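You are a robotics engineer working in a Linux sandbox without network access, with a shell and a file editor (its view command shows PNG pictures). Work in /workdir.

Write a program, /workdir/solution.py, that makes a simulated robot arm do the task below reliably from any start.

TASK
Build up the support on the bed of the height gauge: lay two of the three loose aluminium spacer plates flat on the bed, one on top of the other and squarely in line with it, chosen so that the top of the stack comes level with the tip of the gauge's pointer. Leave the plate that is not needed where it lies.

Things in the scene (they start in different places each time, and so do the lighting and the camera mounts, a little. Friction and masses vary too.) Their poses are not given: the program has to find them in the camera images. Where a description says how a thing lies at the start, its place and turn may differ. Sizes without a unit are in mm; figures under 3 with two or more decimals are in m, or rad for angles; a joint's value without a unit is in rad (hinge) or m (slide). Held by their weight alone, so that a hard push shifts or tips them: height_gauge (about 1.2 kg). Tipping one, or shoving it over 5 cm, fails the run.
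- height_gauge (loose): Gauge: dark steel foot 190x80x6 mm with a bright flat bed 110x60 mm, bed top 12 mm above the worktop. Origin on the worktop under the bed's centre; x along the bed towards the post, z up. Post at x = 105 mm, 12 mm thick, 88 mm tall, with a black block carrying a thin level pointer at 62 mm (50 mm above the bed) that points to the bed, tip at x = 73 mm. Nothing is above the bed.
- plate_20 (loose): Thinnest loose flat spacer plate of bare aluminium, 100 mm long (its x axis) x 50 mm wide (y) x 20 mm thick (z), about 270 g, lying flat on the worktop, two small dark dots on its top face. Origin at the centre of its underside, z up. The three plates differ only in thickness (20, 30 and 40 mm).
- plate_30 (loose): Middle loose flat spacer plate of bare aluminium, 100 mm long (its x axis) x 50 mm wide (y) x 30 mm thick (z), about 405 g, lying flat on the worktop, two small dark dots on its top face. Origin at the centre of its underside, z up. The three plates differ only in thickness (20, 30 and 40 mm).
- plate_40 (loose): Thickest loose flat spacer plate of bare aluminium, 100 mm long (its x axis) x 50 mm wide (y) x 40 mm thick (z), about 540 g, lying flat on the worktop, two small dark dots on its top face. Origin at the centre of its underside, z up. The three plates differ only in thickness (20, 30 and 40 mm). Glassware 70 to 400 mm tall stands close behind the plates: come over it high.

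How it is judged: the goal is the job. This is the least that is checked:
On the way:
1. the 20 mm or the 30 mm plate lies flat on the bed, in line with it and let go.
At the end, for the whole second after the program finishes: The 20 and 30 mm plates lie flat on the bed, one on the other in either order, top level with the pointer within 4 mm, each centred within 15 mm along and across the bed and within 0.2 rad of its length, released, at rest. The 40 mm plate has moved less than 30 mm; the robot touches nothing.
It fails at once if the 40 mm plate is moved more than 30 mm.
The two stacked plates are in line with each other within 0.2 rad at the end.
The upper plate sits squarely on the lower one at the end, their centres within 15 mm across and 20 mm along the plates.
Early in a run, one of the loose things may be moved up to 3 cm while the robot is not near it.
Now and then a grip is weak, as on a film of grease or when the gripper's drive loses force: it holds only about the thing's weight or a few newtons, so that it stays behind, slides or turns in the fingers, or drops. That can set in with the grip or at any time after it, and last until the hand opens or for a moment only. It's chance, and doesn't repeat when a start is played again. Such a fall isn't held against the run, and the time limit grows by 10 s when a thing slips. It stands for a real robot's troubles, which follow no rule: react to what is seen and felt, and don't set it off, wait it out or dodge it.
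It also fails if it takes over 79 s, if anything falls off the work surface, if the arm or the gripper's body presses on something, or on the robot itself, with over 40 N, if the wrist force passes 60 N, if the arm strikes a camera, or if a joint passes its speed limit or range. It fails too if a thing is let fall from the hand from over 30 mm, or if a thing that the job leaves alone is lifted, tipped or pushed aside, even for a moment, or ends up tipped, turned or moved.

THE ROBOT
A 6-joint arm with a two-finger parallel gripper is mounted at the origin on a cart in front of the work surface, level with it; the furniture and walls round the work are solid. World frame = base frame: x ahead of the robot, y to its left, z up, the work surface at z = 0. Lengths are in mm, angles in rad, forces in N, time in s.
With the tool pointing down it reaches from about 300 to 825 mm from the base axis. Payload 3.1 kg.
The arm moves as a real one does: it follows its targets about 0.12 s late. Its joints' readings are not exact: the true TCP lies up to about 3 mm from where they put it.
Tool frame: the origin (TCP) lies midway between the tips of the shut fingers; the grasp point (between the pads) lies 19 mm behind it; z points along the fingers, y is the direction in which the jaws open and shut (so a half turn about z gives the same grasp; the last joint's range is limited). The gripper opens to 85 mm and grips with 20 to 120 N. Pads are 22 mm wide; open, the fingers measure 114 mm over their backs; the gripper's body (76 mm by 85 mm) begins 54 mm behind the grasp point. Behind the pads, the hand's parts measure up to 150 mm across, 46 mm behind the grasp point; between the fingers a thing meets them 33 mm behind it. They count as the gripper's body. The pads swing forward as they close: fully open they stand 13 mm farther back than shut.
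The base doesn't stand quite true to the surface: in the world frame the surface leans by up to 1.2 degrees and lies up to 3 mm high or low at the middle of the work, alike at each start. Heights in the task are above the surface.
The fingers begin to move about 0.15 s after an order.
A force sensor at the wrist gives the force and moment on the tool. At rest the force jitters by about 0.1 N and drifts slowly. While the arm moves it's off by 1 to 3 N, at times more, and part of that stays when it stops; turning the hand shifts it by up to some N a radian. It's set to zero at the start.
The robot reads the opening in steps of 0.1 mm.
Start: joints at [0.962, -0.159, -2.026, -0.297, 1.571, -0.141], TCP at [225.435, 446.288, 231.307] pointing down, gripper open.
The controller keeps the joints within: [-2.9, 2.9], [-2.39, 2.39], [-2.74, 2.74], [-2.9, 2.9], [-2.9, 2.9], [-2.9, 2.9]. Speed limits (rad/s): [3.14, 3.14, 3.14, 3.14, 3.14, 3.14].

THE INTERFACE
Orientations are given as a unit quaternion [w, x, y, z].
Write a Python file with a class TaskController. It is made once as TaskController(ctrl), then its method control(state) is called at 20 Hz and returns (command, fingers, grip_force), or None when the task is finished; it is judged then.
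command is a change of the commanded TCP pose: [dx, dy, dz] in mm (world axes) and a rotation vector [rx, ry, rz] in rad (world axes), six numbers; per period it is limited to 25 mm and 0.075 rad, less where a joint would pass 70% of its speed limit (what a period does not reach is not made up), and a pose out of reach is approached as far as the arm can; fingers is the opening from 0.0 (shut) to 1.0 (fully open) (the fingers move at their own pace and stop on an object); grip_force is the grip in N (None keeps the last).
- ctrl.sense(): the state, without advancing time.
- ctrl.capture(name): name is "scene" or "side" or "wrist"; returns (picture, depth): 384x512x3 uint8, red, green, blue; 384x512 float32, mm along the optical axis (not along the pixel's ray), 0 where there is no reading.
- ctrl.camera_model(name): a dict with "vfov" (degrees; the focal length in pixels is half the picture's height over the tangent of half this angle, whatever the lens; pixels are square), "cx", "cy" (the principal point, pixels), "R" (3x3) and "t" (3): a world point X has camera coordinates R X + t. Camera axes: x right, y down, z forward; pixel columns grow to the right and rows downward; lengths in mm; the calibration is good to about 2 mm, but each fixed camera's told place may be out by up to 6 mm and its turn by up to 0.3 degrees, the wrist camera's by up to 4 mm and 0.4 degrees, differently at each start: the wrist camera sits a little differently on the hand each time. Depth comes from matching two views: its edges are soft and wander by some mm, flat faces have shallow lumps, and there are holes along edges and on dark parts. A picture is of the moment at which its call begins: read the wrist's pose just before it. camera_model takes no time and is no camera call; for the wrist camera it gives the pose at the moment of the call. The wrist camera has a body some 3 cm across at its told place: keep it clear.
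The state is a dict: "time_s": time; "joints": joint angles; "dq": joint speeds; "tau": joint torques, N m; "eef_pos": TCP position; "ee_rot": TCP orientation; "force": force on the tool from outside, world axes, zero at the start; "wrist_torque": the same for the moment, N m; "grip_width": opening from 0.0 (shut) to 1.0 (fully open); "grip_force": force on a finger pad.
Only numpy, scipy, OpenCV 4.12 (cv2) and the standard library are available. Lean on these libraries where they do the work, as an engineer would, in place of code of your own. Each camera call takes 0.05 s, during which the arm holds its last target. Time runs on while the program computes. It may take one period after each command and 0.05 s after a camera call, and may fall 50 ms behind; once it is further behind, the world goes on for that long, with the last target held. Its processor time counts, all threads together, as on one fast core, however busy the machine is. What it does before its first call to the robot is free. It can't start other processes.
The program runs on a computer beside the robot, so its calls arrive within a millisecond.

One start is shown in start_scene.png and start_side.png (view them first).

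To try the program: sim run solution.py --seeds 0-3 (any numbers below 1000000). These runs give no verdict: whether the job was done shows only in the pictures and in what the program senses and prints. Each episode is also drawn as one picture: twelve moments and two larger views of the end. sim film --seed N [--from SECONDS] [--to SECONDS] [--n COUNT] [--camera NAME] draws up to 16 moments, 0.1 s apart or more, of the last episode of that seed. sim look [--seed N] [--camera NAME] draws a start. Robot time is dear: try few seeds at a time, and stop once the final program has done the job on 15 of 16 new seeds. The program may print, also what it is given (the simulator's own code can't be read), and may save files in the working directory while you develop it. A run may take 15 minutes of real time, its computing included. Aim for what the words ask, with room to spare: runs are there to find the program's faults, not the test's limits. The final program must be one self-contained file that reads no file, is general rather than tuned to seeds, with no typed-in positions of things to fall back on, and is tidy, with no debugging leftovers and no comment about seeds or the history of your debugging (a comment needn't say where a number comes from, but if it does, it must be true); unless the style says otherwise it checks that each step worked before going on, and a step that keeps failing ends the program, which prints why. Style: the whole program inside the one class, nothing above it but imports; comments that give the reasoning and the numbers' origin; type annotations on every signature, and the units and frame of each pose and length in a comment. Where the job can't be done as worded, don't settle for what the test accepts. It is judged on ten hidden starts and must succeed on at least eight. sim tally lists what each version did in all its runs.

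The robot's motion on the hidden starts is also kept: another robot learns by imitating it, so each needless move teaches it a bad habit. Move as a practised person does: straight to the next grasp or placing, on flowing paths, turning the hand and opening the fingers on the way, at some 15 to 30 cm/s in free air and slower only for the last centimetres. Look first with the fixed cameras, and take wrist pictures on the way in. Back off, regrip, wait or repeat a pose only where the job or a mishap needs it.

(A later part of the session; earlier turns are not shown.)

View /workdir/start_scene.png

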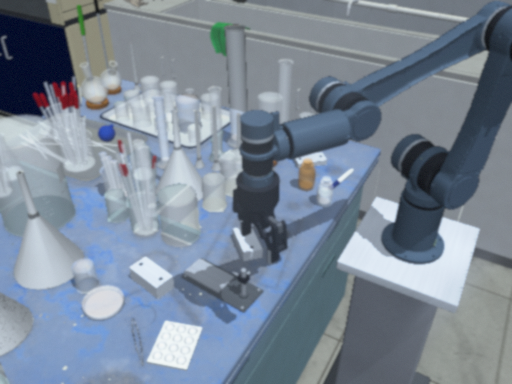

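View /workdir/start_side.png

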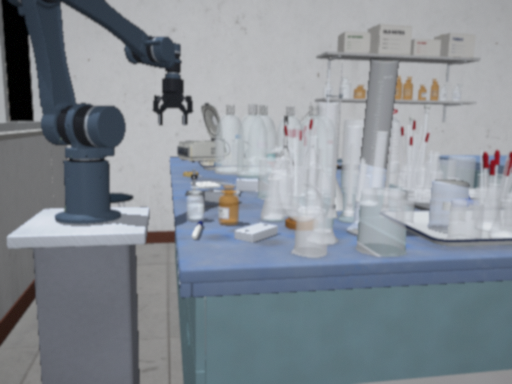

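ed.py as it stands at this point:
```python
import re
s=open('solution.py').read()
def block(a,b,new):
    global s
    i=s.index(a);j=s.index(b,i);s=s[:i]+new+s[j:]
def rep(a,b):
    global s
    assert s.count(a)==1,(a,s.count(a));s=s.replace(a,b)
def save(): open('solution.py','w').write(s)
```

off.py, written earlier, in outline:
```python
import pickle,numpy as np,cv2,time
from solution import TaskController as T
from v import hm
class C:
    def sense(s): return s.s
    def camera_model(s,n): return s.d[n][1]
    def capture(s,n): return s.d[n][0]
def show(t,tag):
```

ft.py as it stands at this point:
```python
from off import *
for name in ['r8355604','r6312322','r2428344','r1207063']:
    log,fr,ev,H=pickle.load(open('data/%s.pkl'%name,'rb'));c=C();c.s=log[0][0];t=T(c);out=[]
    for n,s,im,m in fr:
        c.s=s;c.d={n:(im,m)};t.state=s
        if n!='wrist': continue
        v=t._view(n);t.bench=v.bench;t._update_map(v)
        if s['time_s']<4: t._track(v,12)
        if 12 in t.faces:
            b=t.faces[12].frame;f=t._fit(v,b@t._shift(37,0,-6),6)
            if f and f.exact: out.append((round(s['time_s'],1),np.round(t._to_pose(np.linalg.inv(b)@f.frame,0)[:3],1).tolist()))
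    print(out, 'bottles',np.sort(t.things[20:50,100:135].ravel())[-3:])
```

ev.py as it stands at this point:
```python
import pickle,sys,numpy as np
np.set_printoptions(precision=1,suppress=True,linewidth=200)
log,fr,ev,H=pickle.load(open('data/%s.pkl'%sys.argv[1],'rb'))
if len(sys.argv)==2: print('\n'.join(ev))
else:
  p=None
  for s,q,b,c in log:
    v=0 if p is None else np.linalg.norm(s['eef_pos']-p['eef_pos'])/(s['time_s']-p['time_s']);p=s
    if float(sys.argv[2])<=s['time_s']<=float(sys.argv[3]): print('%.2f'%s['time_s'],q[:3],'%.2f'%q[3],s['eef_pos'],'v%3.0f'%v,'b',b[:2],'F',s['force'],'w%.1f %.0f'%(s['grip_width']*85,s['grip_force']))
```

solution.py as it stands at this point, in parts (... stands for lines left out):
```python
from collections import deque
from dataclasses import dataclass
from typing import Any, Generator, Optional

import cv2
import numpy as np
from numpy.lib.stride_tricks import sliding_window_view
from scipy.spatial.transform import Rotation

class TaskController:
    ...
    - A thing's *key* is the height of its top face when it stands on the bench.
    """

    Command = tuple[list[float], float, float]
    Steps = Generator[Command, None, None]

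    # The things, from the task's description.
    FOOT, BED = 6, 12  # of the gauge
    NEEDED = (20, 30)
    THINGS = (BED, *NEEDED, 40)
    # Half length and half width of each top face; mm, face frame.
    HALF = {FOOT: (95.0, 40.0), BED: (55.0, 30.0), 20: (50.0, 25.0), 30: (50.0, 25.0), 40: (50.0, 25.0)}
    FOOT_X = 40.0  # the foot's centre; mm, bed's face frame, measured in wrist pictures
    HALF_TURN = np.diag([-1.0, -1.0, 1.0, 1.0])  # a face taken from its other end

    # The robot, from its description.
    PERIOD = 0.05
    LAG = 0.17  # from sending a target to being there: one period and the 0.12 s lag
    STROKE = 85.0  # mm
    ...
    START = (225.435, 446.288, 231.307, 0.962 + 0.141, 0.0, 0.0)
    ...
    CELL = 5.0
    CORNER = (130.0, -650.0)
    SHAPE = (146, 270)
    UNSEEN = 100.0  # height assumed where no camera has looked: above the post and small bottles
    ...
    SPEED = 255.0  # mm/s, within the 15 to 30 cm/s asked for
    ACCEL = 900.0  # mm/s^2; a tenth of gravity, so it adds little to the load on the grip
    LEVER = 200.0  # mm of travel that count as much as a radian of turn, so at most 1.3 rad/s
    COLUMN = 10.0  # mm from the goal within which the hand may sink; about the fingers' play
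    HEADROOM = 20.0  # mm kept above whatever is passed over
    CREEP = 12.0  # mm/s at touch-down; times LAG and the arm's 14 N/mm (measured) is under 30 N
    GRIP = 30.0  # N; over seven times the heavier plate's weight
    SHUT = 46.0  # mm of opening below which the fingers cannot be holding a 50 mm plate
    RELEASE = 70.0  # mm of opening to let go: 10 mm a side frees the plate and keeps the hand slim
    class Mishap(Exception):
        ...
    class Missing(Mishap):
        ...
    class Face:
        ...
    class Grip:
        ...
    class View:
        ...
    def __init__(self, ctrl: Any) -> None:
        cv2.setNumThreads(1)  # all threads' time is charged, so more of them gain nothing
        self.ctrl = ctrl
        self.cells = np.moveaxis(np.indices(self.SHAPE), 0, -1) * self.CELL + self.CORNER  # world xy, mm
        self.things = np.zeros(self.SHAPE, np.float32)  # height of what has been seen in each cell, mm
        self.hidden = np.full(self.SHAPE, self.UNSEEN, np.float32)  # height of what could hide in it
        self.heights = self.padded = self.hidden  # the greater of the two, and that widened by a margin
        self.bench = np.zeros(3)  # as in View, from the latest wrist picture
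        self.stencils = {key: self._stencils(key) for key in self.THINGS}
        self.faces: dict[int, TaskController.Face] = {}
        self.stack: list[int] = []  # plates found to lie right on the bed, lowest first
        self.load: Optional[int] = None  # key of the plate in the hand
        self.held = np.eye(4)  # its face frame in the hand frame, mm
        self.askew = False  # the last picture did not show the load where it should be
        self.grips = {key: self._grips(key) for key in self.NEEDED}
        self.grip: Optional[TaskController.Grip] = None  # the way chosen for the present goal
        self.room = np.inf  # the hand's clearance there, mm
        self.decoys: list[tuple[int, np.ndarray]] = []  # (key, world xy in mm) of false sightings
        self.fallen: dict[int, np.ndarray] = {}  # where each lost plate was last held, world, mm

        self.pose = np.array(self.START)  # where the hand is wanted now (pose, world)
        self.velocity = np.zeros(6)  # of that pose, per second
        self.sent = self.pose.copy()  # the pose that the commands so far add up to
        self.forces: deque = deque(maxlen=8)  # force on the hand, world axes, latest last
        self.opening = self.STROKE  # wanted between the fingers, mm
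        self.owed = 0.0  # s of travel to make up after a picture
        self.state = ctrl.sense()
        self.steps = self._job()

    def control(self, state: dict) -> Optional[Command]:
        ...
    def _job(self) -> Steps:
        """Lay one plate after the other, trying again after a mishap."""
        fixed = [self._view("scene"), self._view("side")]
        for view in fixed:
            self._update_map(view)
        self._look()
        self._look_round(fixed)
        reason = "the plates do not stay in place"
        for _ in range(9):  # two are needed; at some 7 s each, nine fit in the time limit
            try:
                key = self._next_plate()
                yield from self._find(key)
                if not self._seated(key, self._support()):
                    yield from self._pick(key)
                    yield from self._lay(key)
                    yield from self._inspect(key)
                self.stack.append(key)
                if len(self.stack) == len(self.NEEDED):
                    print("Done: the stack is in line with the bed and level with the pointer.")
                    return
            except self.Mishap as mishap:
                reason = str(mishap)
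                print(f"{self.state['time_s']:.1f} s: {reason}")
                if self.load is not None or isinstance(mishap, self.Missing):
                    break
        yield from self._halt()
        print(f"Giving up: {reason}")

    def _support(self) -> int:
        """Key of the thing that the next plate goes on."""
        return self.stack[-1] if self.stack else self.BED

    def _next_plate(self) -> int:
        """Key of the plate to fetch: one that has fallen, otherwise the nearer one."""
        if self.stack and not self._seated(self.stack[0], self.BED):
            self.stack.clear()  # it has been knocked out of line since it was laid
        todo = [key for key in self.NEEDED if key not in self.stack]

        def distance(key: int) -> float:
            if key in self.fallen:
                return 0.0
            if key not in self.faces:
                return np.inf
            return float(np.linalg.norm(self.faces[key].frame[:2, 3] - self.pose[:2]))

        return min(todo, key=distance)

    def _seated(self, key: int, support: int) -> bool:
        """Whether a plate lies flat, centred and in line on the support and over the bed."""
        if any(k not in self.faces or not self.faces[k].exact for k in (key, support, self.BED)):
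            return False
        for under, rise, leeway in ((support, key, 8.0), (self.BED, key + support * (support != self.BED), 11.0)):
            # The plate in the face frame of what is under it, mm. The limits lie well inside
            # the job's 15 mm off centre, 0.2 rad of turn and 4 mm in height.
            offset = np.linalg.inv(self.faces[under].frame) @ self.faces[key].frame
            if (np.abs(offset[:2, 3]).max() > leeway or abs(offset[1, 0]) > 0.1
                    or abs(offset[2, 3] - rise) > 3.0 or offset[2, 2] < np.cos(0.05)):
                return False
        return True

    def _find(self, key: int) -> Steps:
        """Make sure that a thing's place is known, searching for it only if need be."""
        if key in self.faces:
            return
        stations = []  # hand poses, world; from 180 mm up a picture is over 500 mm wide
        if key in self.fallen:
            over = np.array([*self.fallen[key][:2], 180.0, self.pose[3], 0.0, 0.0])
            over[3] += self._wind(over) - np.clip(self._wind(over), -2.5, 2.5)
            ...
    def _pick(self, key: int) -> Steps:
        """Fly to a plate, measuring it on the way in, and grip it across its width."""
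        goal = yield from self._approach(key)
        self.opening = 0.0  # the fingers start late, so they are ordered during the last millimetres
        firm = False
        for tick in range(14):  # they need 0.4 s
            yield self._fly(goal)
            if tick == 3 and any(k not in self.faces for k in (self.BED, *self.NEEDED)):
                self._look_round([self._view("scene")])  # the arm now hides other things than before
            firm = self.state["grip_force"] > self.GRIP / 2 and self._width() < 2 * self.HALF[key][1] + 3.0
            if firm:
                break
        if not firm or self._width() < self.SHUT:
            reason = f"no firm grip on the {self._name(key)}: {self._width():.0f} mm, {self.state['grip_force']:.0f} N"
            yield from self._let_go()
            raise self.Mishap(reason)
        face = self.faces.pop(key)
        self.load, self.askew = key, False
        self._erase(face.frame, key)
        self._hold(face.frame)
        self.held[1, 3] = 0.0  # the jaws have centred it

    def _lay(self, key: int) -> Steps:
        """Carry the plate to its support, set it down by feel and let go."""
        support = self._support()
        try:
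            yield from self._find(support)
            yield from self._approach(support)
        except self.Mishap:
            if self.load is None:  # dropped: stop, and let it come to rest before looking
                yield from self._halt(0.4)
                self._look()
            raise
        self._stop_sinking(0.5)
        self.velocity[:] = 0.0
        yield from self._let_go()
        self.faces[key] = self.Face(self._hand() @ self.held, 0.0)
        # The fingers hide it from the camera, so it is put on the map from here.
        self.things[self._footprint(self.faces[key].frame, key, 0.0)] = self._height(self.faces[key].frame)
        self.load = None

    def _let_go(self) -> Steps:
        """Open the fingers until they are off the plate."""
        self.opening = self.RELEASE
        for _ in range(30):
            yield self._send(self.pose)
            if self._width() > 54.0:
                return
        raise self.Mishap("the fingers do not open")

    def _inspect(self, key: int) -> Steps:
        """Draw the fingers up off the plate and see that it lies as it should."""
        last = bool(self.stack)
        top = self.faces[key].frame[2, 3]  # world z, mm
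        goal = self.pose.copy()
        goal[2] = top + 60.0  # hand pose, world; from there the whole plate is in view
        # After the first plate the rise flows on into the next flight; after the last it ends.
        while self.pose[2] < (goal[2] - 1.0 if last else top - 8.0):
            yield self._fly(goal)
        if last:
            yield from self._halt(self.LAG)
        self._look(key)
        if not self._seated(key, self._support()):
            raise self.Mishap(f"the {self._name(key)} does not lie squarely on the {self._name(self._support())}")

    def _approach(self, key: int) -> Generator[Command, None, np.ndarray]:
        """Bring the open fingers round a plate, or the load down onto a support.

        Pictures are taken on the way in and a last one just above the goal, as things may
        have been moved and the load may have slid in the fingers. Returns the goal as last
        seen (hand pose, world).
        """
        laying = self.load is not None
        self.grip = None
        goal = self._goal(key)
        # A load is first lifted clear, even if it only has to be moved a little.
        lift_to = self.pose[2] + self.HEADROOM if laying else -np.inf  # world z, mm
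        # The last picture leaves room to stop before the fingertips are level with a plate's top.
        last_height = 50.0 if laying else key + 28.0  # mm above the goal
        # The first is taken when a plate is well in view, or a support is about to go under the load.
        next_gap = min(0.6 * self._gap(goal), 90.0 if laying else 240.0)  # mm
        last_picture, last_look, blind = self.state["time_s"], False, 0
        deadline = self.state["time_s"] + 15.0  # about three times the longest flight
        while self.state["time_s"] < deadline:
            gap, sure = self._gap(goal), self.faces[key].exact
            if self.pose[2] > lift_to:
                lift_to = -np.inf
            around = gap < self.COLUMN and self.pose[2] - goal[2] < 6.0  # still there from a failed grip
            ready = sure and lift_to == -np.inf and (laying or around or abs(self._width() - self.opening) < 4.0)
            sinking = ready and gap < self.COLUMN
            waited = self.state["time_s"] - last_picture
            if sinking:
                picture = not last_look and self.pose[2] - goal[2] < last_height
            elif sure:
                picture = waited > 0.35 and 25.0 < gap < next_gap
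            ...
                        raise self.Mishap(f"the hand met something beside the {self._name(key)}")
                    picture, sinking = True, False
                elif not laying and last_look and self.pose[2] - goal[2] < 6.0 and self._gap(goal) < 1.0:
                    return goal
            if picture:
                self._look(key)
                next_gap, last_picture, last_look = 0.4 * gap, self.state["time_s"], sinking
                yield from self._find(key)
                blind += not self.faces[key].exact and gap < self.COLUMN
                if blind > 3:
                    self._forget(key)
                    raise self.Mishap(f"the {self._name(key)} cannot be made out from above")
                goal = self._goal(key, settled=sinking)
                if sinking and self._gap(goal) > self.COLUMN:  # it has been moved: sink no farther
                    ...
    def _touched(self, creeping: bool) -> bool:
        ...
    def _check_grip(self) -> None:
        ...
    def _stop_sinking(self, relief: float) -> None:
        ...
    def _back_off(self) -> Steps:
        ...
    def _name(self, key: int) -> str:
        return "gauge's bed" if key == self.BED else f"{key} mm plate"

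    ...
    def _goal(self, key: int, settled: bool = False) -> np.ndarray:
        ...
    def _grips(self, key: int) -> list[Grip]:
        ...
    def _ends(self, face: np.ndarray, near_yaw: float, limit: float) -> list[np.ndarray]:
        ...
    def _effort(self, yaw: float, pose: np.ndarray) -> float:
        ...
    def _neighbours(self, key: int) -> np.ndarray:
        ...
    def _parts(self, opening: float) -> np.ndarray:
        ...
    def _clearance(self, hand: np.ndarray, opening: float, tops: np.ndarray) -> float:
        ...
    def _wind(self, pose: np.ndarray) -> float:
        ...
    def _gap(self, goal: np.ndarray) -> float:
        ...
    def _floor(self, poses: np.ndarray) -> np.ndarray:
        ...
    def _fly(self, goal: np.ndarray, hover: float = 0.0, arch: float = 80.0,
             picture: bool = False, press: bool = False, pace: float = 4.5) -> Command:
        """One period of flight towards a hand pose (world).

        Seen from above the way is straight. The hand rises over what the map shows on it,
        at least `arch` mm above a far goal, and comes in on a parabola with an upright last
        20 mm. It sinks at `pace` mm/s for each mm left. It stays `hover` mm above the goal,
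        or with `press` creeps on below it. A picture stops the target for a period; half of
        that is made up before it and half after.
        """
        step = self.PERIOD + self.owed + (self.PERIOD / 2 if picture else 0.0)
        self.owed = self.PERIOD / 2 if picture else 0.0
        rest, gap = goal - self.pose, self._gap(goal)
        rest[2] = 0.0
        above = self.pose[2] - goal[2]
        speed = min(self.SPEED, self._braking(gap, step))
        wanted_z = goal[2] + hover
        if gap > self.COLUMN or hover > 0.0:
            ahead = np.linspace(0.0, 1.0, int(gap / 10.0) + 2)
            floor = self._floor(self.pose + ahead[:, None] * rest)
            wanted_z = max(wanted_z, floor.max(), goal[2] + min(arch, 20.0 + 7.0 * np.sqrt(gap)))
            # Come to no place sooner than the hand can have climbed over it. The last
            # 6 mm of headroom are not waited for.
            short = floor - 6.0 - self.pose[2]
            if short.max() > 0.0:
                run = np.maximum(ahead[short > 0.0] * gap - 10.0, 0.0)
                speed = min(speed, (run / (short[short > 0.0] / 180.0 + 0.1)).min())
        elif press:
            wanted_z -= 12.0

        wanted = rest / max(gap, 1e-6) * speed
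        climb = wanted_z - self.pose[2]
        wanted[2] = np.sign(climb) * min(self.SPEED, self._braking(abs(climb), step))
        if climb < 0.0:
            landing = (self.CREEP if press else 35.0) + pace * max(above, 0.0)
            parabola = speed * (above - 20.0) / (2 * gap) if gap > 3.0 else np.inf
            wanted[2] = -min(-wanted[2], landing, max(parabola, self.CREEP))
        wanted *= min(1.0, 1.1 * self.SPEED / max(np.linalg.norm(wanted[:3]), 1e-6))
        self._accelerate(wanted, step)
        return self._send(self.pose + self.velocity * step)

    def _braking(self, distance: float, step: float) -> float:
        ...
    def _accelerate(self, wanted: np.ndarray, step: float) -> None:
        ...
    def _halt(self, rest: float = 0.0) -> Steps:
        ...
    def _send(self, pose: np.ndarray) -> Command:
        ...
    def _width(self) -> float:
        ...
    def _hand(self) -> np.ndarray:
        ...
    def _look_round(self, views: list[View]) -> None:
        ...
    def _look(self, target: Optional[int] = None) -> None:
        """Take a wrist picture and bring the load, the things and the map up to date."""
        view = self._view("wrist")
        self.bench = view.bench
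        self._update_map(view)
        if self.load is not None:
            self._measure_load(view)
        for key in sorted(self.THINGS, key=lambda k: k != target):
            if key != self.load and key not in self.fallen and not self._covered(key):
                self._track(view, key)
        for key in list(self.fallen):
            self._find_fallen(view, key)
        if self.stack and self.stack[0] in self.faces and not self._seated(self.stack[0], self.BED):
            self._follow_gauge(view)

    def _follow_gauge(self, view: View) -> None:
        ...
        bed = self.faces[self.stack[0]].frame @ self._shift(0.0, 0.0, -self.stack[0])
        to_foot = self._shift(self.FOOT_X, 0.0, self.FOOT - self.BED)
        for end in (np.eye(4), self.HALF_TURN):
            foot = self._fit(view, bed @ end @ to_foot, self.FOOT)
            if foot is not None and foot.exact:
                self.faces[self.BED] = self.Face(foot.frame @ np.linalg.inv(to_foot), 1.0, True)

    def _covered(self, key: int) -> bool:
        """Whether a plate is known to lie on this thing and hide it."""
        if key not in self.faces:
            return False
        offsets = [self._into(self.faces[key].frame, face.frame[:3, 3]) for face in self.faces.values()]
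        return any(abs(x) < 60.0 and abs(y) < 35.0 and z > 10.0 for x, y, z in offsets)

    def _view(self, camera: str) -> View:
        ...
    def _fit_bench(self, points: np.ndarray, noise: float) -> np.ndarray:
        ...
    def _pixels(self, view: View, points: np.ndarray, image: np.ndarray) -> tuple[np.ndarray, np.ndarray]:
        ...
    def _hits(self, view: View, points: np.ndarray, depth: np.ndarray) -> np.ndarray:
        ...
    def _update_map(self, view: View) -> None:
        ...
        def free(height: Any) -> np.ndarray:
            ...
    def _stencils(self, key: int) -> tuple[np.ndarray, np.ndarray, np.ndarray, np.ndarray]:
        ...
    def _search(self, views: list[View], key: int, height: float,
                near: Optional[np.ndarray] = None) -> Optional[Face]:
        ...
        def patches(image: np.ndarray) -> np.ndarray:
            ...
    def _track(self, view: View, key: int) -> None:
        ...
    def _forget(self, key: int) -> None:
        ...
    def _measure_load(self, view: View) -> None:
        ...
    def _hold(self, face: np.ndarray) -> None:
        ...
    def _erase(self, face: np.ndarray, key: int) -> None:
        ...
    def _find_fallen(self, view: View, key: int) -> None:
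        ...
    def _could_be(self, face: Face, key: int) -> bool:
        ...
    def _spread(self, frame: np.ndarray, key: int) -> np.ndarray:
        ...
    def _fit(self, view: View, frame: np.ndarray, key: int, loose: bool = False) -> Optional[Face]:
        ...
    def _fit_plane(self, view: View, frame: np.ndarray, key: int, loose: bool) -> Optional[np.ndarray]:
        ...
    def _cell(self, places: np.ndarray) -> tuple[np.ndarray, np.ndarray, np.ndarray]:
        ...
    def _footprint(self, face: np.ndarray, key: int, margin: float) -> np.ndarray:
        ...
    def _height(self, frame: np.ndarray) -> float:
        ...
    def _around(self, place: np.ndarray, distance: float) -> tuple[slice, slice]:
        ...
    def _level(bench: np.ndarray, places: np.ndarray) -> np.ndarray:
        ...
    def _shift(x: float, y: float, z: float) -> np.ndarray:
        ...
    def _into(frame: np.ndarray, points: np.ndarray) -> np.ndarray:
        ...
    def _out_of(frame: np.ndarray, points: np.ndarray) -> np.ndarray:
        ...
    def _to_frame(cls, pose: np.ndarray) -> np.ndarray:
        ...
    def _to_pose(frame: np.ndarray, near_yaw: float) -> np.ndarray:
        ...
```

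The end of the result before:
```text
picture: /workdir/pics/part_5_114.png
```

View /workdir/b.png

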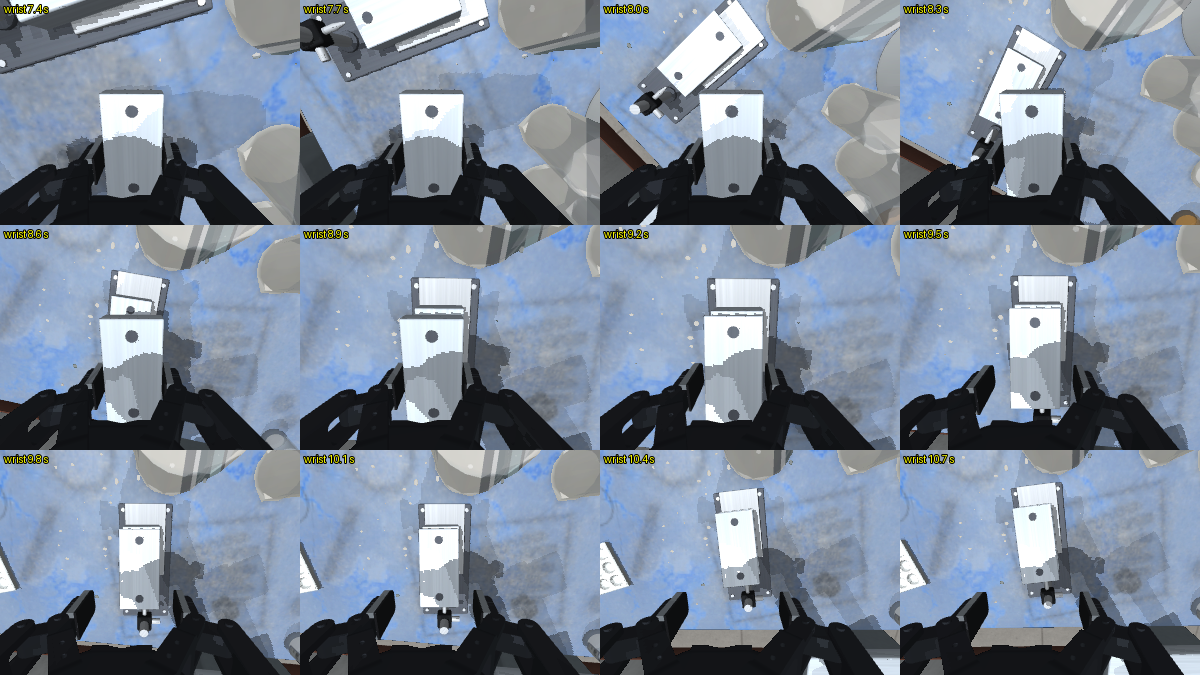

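```bash
cd /workdir; sim film --seed 114 --from 0 --to 6 --n 16 --camera wrist; cp $(ls -t pics/part* | head -1) b.png;  cat solution.py wrap.txt > dev.py; sim run dev.py --seeds 114 | grep -v seated
```

View /workdir/b.png

```text
picture: /workdir/pics/part_6_114.png
seed 114: ran (13.75 s)
  peaks (forces smoothed over 0.04 s; joint_speed as a share of its limit): {'wrist_N': 5.24, 'joint_speed': 0.56}
  printed:
    2.7 s: the 30 mm plate slipped out of the fingers
    Done: the stack is in line with the bed and level with the pointer.
    log r2681837 [(30, 14, 0), (30, 14, 0), (12, 13, 0), (20, 14, 0), (30, 48, 0)]
seed 114 drawn, picture: /workdir/pics/film_41_114.png
1 run
```

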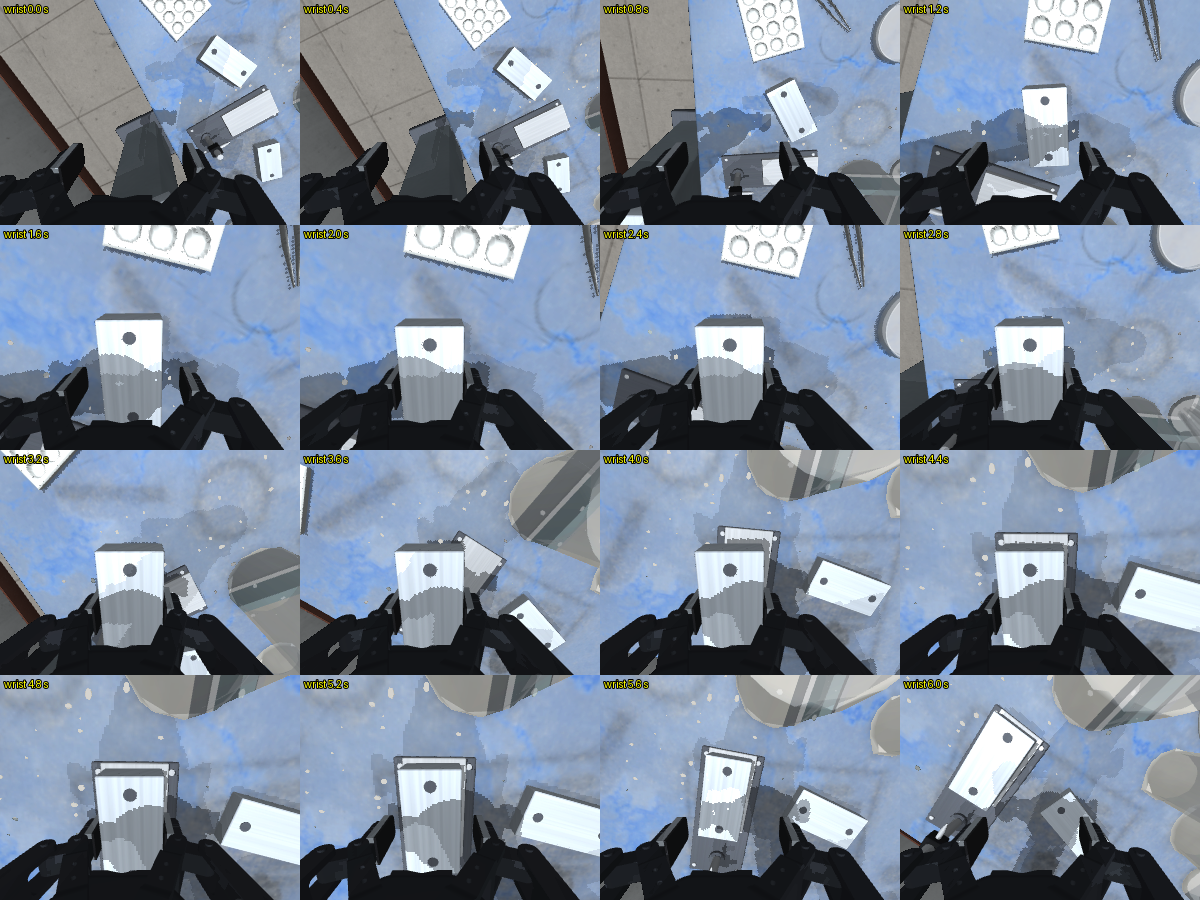

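```bash
cd /workdir; cp solution.py v1.py; python3 ev.py r2681837 | grep look | cut -c1-100; cat > e13.py <<'E'
import ed
from ed import block,rep
rep("    FOOT, BED = 6, 12  # of the gauge\n","    FOOT, BED = 6, 12  # of the gauge\n    ASIDE = 0  # a free patch of bench, where a plate can be put down for a while\n")
rep("    HALF = {FOOT: (95.0, 40.0), BED: (55.0, 30.0), 20: (50.0, 25.0), 30: (50.0, 25.0), 40: (50.0, 25.0)}",
    "    HALF = {FOOT: (95.0, 40.0), BED: (55.0, 30.0), **dict.fromkeys((ASIDE, 20, 30, 40), (50.0, 25.0))}")
rep("        self.decoys: list","        self.homes: dict[int, np.ndarray] = {}  # frame of each plate's underside where it was first gripped\n        self.decoys: list")
block("    def _next_plate(","    def _seated(",'''    def _next_plate(self) -> int:
        """Key of the plate to fetch: the top one if any lie astray on the gauge, otherwise the nearer."""
        if self.stack and not self._seated(self.stack[0], self.BED):
            self.stack.clear()  # it, or the gauge under it, has been moved since it was laid
        todo = [key for key in self.NEEDED if key not in self.stack]
        astray = [key for key in todo if self._on_gauge(key)]
        if astray:
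            return max(astray, key=lambda key: self.faces[key].frame[2, 3])

        def distance(key: int) -> float:
            if key in self.fallen:
                return 0.0
            if key not in self.faces:
                return np.inf
            return float(np.linalg.norm(self.faces[key].frame[:2, 3] - self.pose[:2]))

        return min(todo, key=distance)

    def _on_gauge(self, key: int) -> bool:
        """Whether a plate is known to lie raised off the bench, on or against the bed."""
        if key not in self.faces or self.BED not in self.faces:
            return False
        x, y, z = self._into(self.faces[self.BED].frame, self.faces[key].frame[:3, 3])  # bed's face frame, mm
        return abs(x) < 95.0 and abs(y) < 55.0 and z + self.BED > key + 3.0

    def _blocked(self) -> bool:
        """Whether a plate lies on the gauge that must be put right before the load can go there."""
        return any(self._on_gauge(key) and not (key in self.stack and self._seated(key, self.BED))
                   for key in self.NEEDED)

''')
rep("        self.load, self.askew = key, False\n","        self.load, self.askew = key, False\n        self.homes.setdefault(key, face.frame @ self._shift(0.0, 0.0, -key))\n")
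block("        support = self._support()\n        try:","        except self.Mishap:\n            if self.load is None:",'''        support = self._support()
        try:
            yield from self._find(support)
            aside = self._blocked() or (yield from self._approach(support)) is None
            if aside:
                self.faces[self.ASIDE] = self.Face(self._free_place(), 1.0, True)
                yield from self._approach(self.ASIDE)
''')
rep('''            raise
        self._stop_sinking(0.5)''','''            raise
        finally:
            self.faces.pop(self.ASIDE, None)
        self._stop_sinking(0.5)''')
rep('''        self.load = None

    def _let_go''','''        self.load = None
        yield from self._withdraw(key, last=bool(self.stack) and not aside)
        if aside:
            raise self.Mishap(f"the other plate is out of line with the bed, so the {self._name(key)} is put aside")
        if not self._seated(key, support):
            raise self.Mishap(f"the {self._name(key)} does not lie squarely on the {self._name(support)}")

    def _free_place(self) -> np.ndarray:
        """The nearest place that a plate was taken from and that is still clear (frame, world, mm)."""
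        def cost(home: np.ndarray) -> tuple[bool, float]:
            taken = np.mean(self.things[self._footprint(home, self.ASIDE, 5.0)] > 4.0) > 0.02
            return bool(taken), float(np.linalg.norm(home[:2, 3] - self.pose[:2]))

        return min(self.homes.values(), key=cost)

    def _let_go''')
rep('"""Carry the plate to its support, set it down by feel and let go."""','"""Carry the plate to its support, set it down by feel, let go and see that it lies right."""')
rep("                    yield from self._inspect(key)\n","")
rep('''    def _inspect(self, key: int) -> Steps:
        """Draw the fingers up off the plate and see that it lies as it should."""
        last = bool(self.stack)
''','''    def _withdraw(self, key: int, last: bool) -> Steps:
        """Draw the fingers up off a plate just laid, and look at it."""
''')
block('''        if not self._seated(key, self._support()):
            raise self.Mishap(f"the {self._name(key)} does not lie squarely on the {self._name(self._support())}")''',"    def _approach(",'''        if key in self.faces and not self.faces[key].exact:  # not found lying level where it was let go
            self.fallen[key] = self.faces.pop(key).frame[:3, 3]

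    def _nudge(self, goal: np.ndarray) -> Steps:
        """Lift the load just clear and shift it over a nearby hand pose (world), passing under the pointer."""
        lift = 6.0 + self.HALF[self.load][0] * np.linalg.norm((goal - self.pose)[4:])  # mm; more if it lies aslant
        up, over = self.pose.copy(), goal.copy()
        up[2] = over[2] = max(self.pose[2], goal[2]) + lift
        for pose in (up, over):
            while self._gap(pose) > 1.0 or self.pose[2] < pose[2] - 1.0:
                yield self._fly(pose, column=np.inf)
                self._check_grip()

''')
rep("-> Generator[Command, None, np.ndarray]:","-> Generator[Command, None, Optional[np.ndarray]]:")
rep("        seen (hand pose, world).\n","        seen (hand pose, world), or None if the way onto the gauge turns out to be blocked.\n")
block("        # A load is first lifted clear, even","        # The last picture leaves room",'''        if laying and self._gap(goal) < 60.0:  # it already lies on its support, only out of line
            yield from self._nudge(goal)
''')
rep('''            if self.pose[2] > lift_to:
                lift_to = -np.inf
''','')
rep("sure and lift_to == -np.inf and (","sure and (")
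rep('''        # The first is taken when a plate is well in view, or a support is about to go under the load.
        next_gap = min(0.6 * self._gap(goal), 90.0 if laying else 240.0)  # mm
''','''        # The first is taken when the thing is well in view and not yet hidden under the load.
        next_gap = min(0.6 * self._gap(goal), 130.0 if laying else 240.0)  # mm
''')
rep('''                yield from self._find(key)
                blind +=''','''                if laying and key != self.ASIDE and self._blocked():
                    self.velocity[2] = max(self.velocity[2], 0.0)
                    return None
                yield from self._find(key)
                blind +=''')
rep("picture: bool = False, press: bool = False, pace: float = 4.5) -> Command:","picture: bool = False, press: bool = False, pace: float = 4.5, column: float = COLUMN) -> Command:")
rep("if gap > self.COLUMN or hover > 0.0:","if gap > column or hover > 0.0:")
rep("that is made up before it and half after.\n","that is made up before it and half after. Within `column` mm the map is not heeded.\n")
rep('''        return "gauge's bed" if key == self.BED else f"{key} mm plate"''','''        return {self.BED: "gauge's bed", self.ASIDE: "bench"}.get(key, f"{key} mm plate")''')
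block("        if self.stack and self.stack[0] in self.faces and not","    def _covered(",'''        if self._covered(self.BED):
            self._follow_gauge(view)

    def _follow_gauge(self, view: View) -> None:
        """Keep track of the gauge while a plate hides its bed, by the steps of bed, foot and bench."""
        bed = self.faces[self.BED].frame
        points = view.points[view.solid][::2]
        places, heights = self._into(bed, points)[:, :2], points[:, 2] - self._level(view.bench, points)
        low = (np.abs(places) < (175.0, 80.0)).all(axis=1) & (heights < self.BED + 3.0)
        # One point for each 5 mm square (bed's face frame, mm), so that a count is an area.
        chosen = np.unique(np.rint(places[low] / self.CELL) @ (1000.0, 1.0), return_index=True)[1]
        places, heights = places[low][chosen].astype(np.float32), heights[low][chosen].astype(np.float32)

        def best_of(moves: Any) -> tuple[np.ndarray, float]:
            """Of some moves (x, y, yaw in the bed's face frame), the one that leaves fewest points unexplained."""
            moves = np.array(moves, np.float32)
            dx, dy = places[:, 0] - moves[:, :1], places[:, 1] - moves[:, 1:2]
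            cos, sin = np.cos(moves[:, 2:]), np.sin(moves[:, 2:])
            x, y = cos * dx + sin * dy, np.abs(cos * dy - sin * dx)
            on_foot = (np.abs(x - self.FOOT_X) < self.HALF[self.FOOT][0]) & (y < self.HALF[self.FOOT][1])
            on_bed = (np.abs(x) < self.HALF[self.BED][0]) & (y < self.HALF[self.BED][1])
            expected = np.where(on_bed, np.float32(self.BED), on_foot * np.float32(self.FOOT))
            # Of equal matches, the least moved.
            misses = (np.abs(heights - expected) > 3.0).sum(axis=1) + 0.2 * np.hypot(*moves[:, :2].T)
            misses += 50.0 * np.abs(sin[:, 0])
            return moves[misses.argmin()], float(misses.min())

        still, misses = best_of([(0.0, 0.0, 0.0), (0.0, 0.0, np.pi)])  # the post may be at either end
        move, fewer = still, misses
        for shift, turn, count in ((32.0, 0.1, 9), (4.0, 0.035, 5)):  # mm and rad: coarse, then fine
            shifts = np.linspace(-shift, shift, count)
            move, fewer = best_of(move + np.array(list(product(shifts, shifts, (-turn, 0.0, turn)))))
        if misses - fewer < 12.0 or np.hypot(*move[:2]) < 4.0:  # within the noise of the edges
            move = still
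        self.faces[self.BED].frame = bed @ self._to_frame(np.array([*move[:2], 0.0, move[2], 0.0, 0.0]))

''')
rep("from typing import","from itertools import product\nfrom typing import")
ed.save()
E
python3 e13.py; cat > ft.py <<'E'
from off import *
for name in ['r8355604','r6312322','r2428344','r1207063','r2681837','r7063233']:
    log,fr,ev,H=pickle.load(open('data/%s.pkl'%name,'rb'));c=C();c.s=log[0][0];t=T(c);print(name)
    tg=[e.split('look(')[1].split(')')[0] for e in ev if 'look(' in e];last12=max(i for i,k in enumerate(tg) if k=='12');i=-1
    for n,s,im,m in fr:
        c.s=s;c.d={n:(im,m)};t.state=s
        if n!='wrist': continue
        i+=1
        held=abs(s['grip_width']*85-49)<2;t.load=30 if held else None;t.held=t._shift(0,0,22)
        v=t._view(n);t.bench=v.bench;t._update_map(v)
        if i<=last12: t._track(v,12);continue
        b=t.faces[12].frame.copy();out=[]
        if np.linalg.norm(b[:2,3]-s['eef_pos'][:2])>250: pass
        for d in ((0,0),(25,0),(-25,0),(0,25),(0,-25),(12,0),(-12,0),(-18,18)):
            t.faces[12].frame=b@t._shift(*d,0);t0=time.process_time();t._follow_gauge(v);dt=time.process_time()-t0
            out.append(tuple(np.round((np.linalg.inv(b)@t.faces[12].frame)[:2,3]).astype(int).tolist()))
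        t.faces[12].frame=b
        print('  %.1f held %d dist %3.0f %.0fms'%(s['time_s'],held,np.linalg.norm(b[:2,3]-s['eef_pos'][:2]),dt*1e3),out)
E
OMP_NUM_THREADS=1 python3 ft.py
```

```text
0.10 look(None) 63ms @[220. 445. 226.] 12E h12.0 [409.15, 304.25, -3.01] | 20E h20.1 [414.59, 169.46
0.65 look(30) 47ms @[279. 442. 186.] 12E h12.0 [408.91, 303.82, -3.03] | 20E h20.2 [414.59, 169.46, 
1.25 look(30) 36ms @[388. 428.  67.] 12E h12.0 [409.15, 301.6, -3.03] | 20E h20.3 [414.59, 169.46, 1
2.70 look(None) 43ms @[392. 430.  87.] 12E h12.1 [409.0, 301.72, -3.03] | 20E h20.3 [414.59, 169.46,
3.05 look(30) 51ms @[394. 430.  76.] 12E h12.1 [409.0, 301.72, -3.03] | 20E h20.2 [414.59, 169.46, 1
5.50 look(12) 54ms @[400. 335.  95.] 12E h12.1 [409.3, 299.02, -3.04] | 20E h20.1 [412.85, 166.31, 1
6.05 look(12) 58ms @[408. 302.  78.] 12E h12.1 [409.3, 299.02, -3.04] | 20E h20.0 [412.6, 165.99, 1.
7.10 look(30) 40ms @[408. 299.  24.] 12E h12.2 [409.3, 299.02, -3.04] | 20E h20.0 [412.19, 165.74, 1
7.80 look(20) 55ms @[411. 252.  83.] 12E h11.9 [409.3, 299.02, -3.04] | 20E h20.1 [412.49, 165.07, 1
8.20 look(20) 47ms @[412. 202.  83.] 12E h11.8 [409.3, 299.02, -3.04] | 20E h20.0 [412.43, 165.2, 1.
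8.50 look(20) 56ms @[414. 170.  60.] 12E h11.8 [409.3, 299.02, -3.04] | 20E h20.0 [412.16, 164.88, 1
10.40 look(30) 51ms @[405. 251. 124.] 12E h11.8 [409.3, 299.02, -3.04] | 30E h42.2 [410.67, 298.96, 
10.80 look(30) 47ms @[405. 295.  98.] 12E h12.0 [409.3, 299.02, -3.04] | 30E h42.3 [410.14, 299.69, 
12.40 look(20) 48ms @[407. 299. 119.] 12E h12.0 [409.3, 299.02, -3.04] | 20E h62.1 [410.87, 300.64, 
r8355604
  4.5 held 0 dist   2 6ms [(0, 0), (1, 0), (-1, 0), (0, -1), (0, -1), (4, 0), (-2, 0), (0, 0)]
  6.3 held 0 dist 381 2ms [(0, 0), (25, 0), (-25, 0), (0, 25), (0, -25), (12, 0), (-12, 0), (-18, 18)]
  6.7 held 0 dist 493 2ms [(0, 0), (25, 0), (-25, 0), (0, 25), (0, -25), (12, 0), (-12, 0), (-18, 18)]
  7.3 held 0 dist 603 2ms [(0, 0), (25, 0), (-25, 0), (0, 25), (0, -25), (12, 0), (-12, 0), (-18, 18)]
  10.5 held 1 dist  96 4ms [(0, 0), (1, -2), (1, -2), (0, -1), (0, -1), (4, -2), (0, 0), (2, -2)]
  10.9 held 1 dist  24 5ms [(0, 0), (1, -2), (-1, -2), (0, -3), (0, -3), (0, 0), (-2, -2), (0, 0)]
  12.7 held 0 dist  21 7ms [(0, 0), (-1, -2), (-1, -2), (0, -1), (0, -1), (-2, -2), (0, -2), (-2, -2)]
r6312322
  5.2 held 0 dist   3 4ms [(0, 0), (1, 0), (-1, 0), (0, 1), (0, 1), (0, 0), (-12, 0), (0, 0)]
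  5.8 held 0 dist  78 7ms [(0, 0), (-1, 0), (-1, 0), (0, 1), (0, 1), (2, 0), (2, 0), (0, 0)]
  6.5 held 0 dist 207 4ms [(0, 0), (25, 0), (-1, 0), (0, -1), (0, -1), (12, 0), (-12, 0), (2, 0)]
  7.2 held 0 dist 346 2ms [(0, 0), (25, 0), (-25, 0), (0, 25), (0, -25), (12, 0), (-12, 0), (-18, 18)]
  7.9 held 0 dist 485 2ms [(0, 0), (25, 0), (-25, 0), (0, 25), (0, -25), (12, 0), (-12, 0), (-18, 18)]
  8.3 held 0 dist 592 2ms [(0, 0), (25, 0), (-25, 0), (0, 25), (0, -25), (12, 0), (-12, 0), (-18, 18)]
  8.8 held 0 dist 693 2ms [(0, 0), (25, 0), (-25, 0), (0, 25), (0, -25), (12, 0), (-12, 0), (-18, 18)]
  13.2 held 1 dist  84 6ms [(0, 0), (1, 0), (1, 0), (0, -1), (0, -1), (2, 0), (2, 0), (0, 0)]
  13.6 held 1 dist  15 5ms [(0, 0), (1, 0), (-1, 0), (0, -1), (0, -1), (2, 0), (0, 0), (0, 0)]
  15.4 held 0 dist   4 7ms [(0, 0), (-1, 0), (-1, 0), (0, -1), (0, -1), (2, 0), (0, 0), (0, 0)]
r2428344
  5.3 held 0 dist   3 5ms [(0, 0), (1, 0), (-1, 0), (0, 1), (0, 1), (12, 0), (-2, 0), (2, 0)]
  6.0 held 0 dist  43 7ms [(0, 0), (1, 0), (1, 0), (0, 1), (0, 1), (-2, 0), (0, 0), (-2, 0)]
  6.5 held 0 dist 143 6ms [(0, 0), (-1, 2), (-1, 2), (0, 1), (0, 1), (0, 2), (0, 2), (-2, 0)]
  7.0 held 0 dist 264 5ms [(0, 0), (1, 2), (-1, 2), (0, 1), (0, 1), (0, 2), (-2, 2), (0, 0)]
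  8.0 held 0 dist 393 2ms [(0, 0), (25, 0), (-25, 0), (0, 25), (0, -25), (12, 0), (-12, 0), (-18, 18)]
  10.4 held 1 dist 110 4ms [(0, 0), (1, 2), (1, 2), (0, 1), (0, 1), (-2, 2), (0, 2), (-2, 2)]
  10.9 held 1 dist  18 4ms [(0, 0), (25, 0), (-1, 0), (0, 1), (0, 1), (-2, 0), (-2, 2), (-4, 0)]
  12.6 held 0 dist  19 6ms [(0, 0), (1, 0), (1, 0), (0, 1), (0, 1), (0, 0), (0, 0), (0, 0)]
r1207063
  4.7 held 0 dist   1 4ms [(0, 0), (1, -2), (-1, -2), (0, -1), (0, -1), (2, -2), (0, 0), (2, 2)]
  5.6 held 0 dist 111 6ms [(0, 0), (1, 0), (-1, 0), (0, 1), (0, 1), (0, 0), (0, 0), (0, 0)]
  6.2 held 0 dist 249 3ms [(0, 0), (25, 0), (-25, 0), (14, 3), (0, -25), (12, 0), (-12, 0), (-18, 18)]
  6.5 held 0 dist 320 2ms [(0, 0), (25, 0), (-25, 0), (0, 25), (0, -25), (12, 0), (-12, 0), (-18, 18)]
  8.6 held 1 dist 103 4ms [(0, 0), (1, 0), (1, 0), (0, 1), (0, 1), (0, 0), (0, 0), (0, 0)]
  9.1 held 1 dist   6 4ms [(0, 0), (1, 0), (-1, 0), (0, -1), (0, -1), (12, 0), (-4, 0), (-4, 0)]
  10.7 held 0 dist   5 6ms [(0, 0), (1, 0), (1, 0), (0, -1), (0, -1), (0, 0), (-2, 0), (0, 0)]
r2681837
  7.1 held 0 dist   1 4ms [(-20, 0), (-9, 0), (-21, 0), (-20, 1), (-20, 1), (-22, 0), (-20, 0), (-22, 0)]
  7.8 held 0 dist  47 5ms [(-22, 2), (-11, 2), (-25, 0), (-22, 1), (-22, 1), (-22, 2), (-20, 2), (-22, 0)]
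  8.2 held 0 dist  97 7ms [(-22, 0), (57, 2), (-25, 0), (-22, 1), (-22, 1), (-22, 0), (-22, 0), (-20, 0)]
  8.5 held 0 dist 129 6ms [(-20, 0), (-11, 0), (-21, 0), (-20, 1), (-20, 1), (-20, 0), (-20, 0), (-20, 4)]
  10.4 held 1 dist  48 5ms [(-22, 0), (-11, 2), (-25, 0), (-22, 1), (-22, 1), (-22, 2), (-20, 2), (-22, 0)]
  10.8 held 1 dist   6 5ms [(-22, 0), (-11, 2), (-25, 0), (-22, 1), (-22, 1), (-22, 0), (-20, 0), (-22, 0)]
  12.4 held 0 dist   2 7ms [(-22, 0), (-11, 0), (-25, 0), (-20, 1), (-20, 1), (-22, 0), (-20, 2), (-22, 0)]
r7063233
  7.5 held 0 dist  21 6ms [(0, 0), (-1, 0), (-1, 0), (0, 1), (0, 1), (0, 2), (-2, 0), (0, 0)]
  8.6 held 0 dist 143 9ms [(0, 0), (1, 0), (1, 0), (0, 1), (0, 1), (12, 0), (2, 2), (0, 2)]
  9.2 held 0 dist 259 2ms [(0, 0), (25, 0), (-25, 0), (0, 25), (0, -25), (12, 0), (-12, 0), (-18, 18)]
  10.1 held 0 dist 357 2ms [(0, 0), (25, 0), (-25, 0), (0, 25), (0, -25), (12, 0), (-12, 0), (-18, 18)]
  12.7 held 1 dist 103 5ms [(0, 0), (1, 0), (1, 0), (0, -1), (0, -1), (0, 0), (0, 2), (-2, 0)]
  13.2 held 1 dist  33 4ms [(0, 0), (25, 0), (-1, -2), (0, 3), (0, -5), (12, 0), (-2, -2), (-4, 0)]
  14.8 held 0 dist  30 7ms [(0, 0), (1, -2), (1, -2), (0, -1), (0, -1), (-2, -2), (-2, -2), (-2, -2)]
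```

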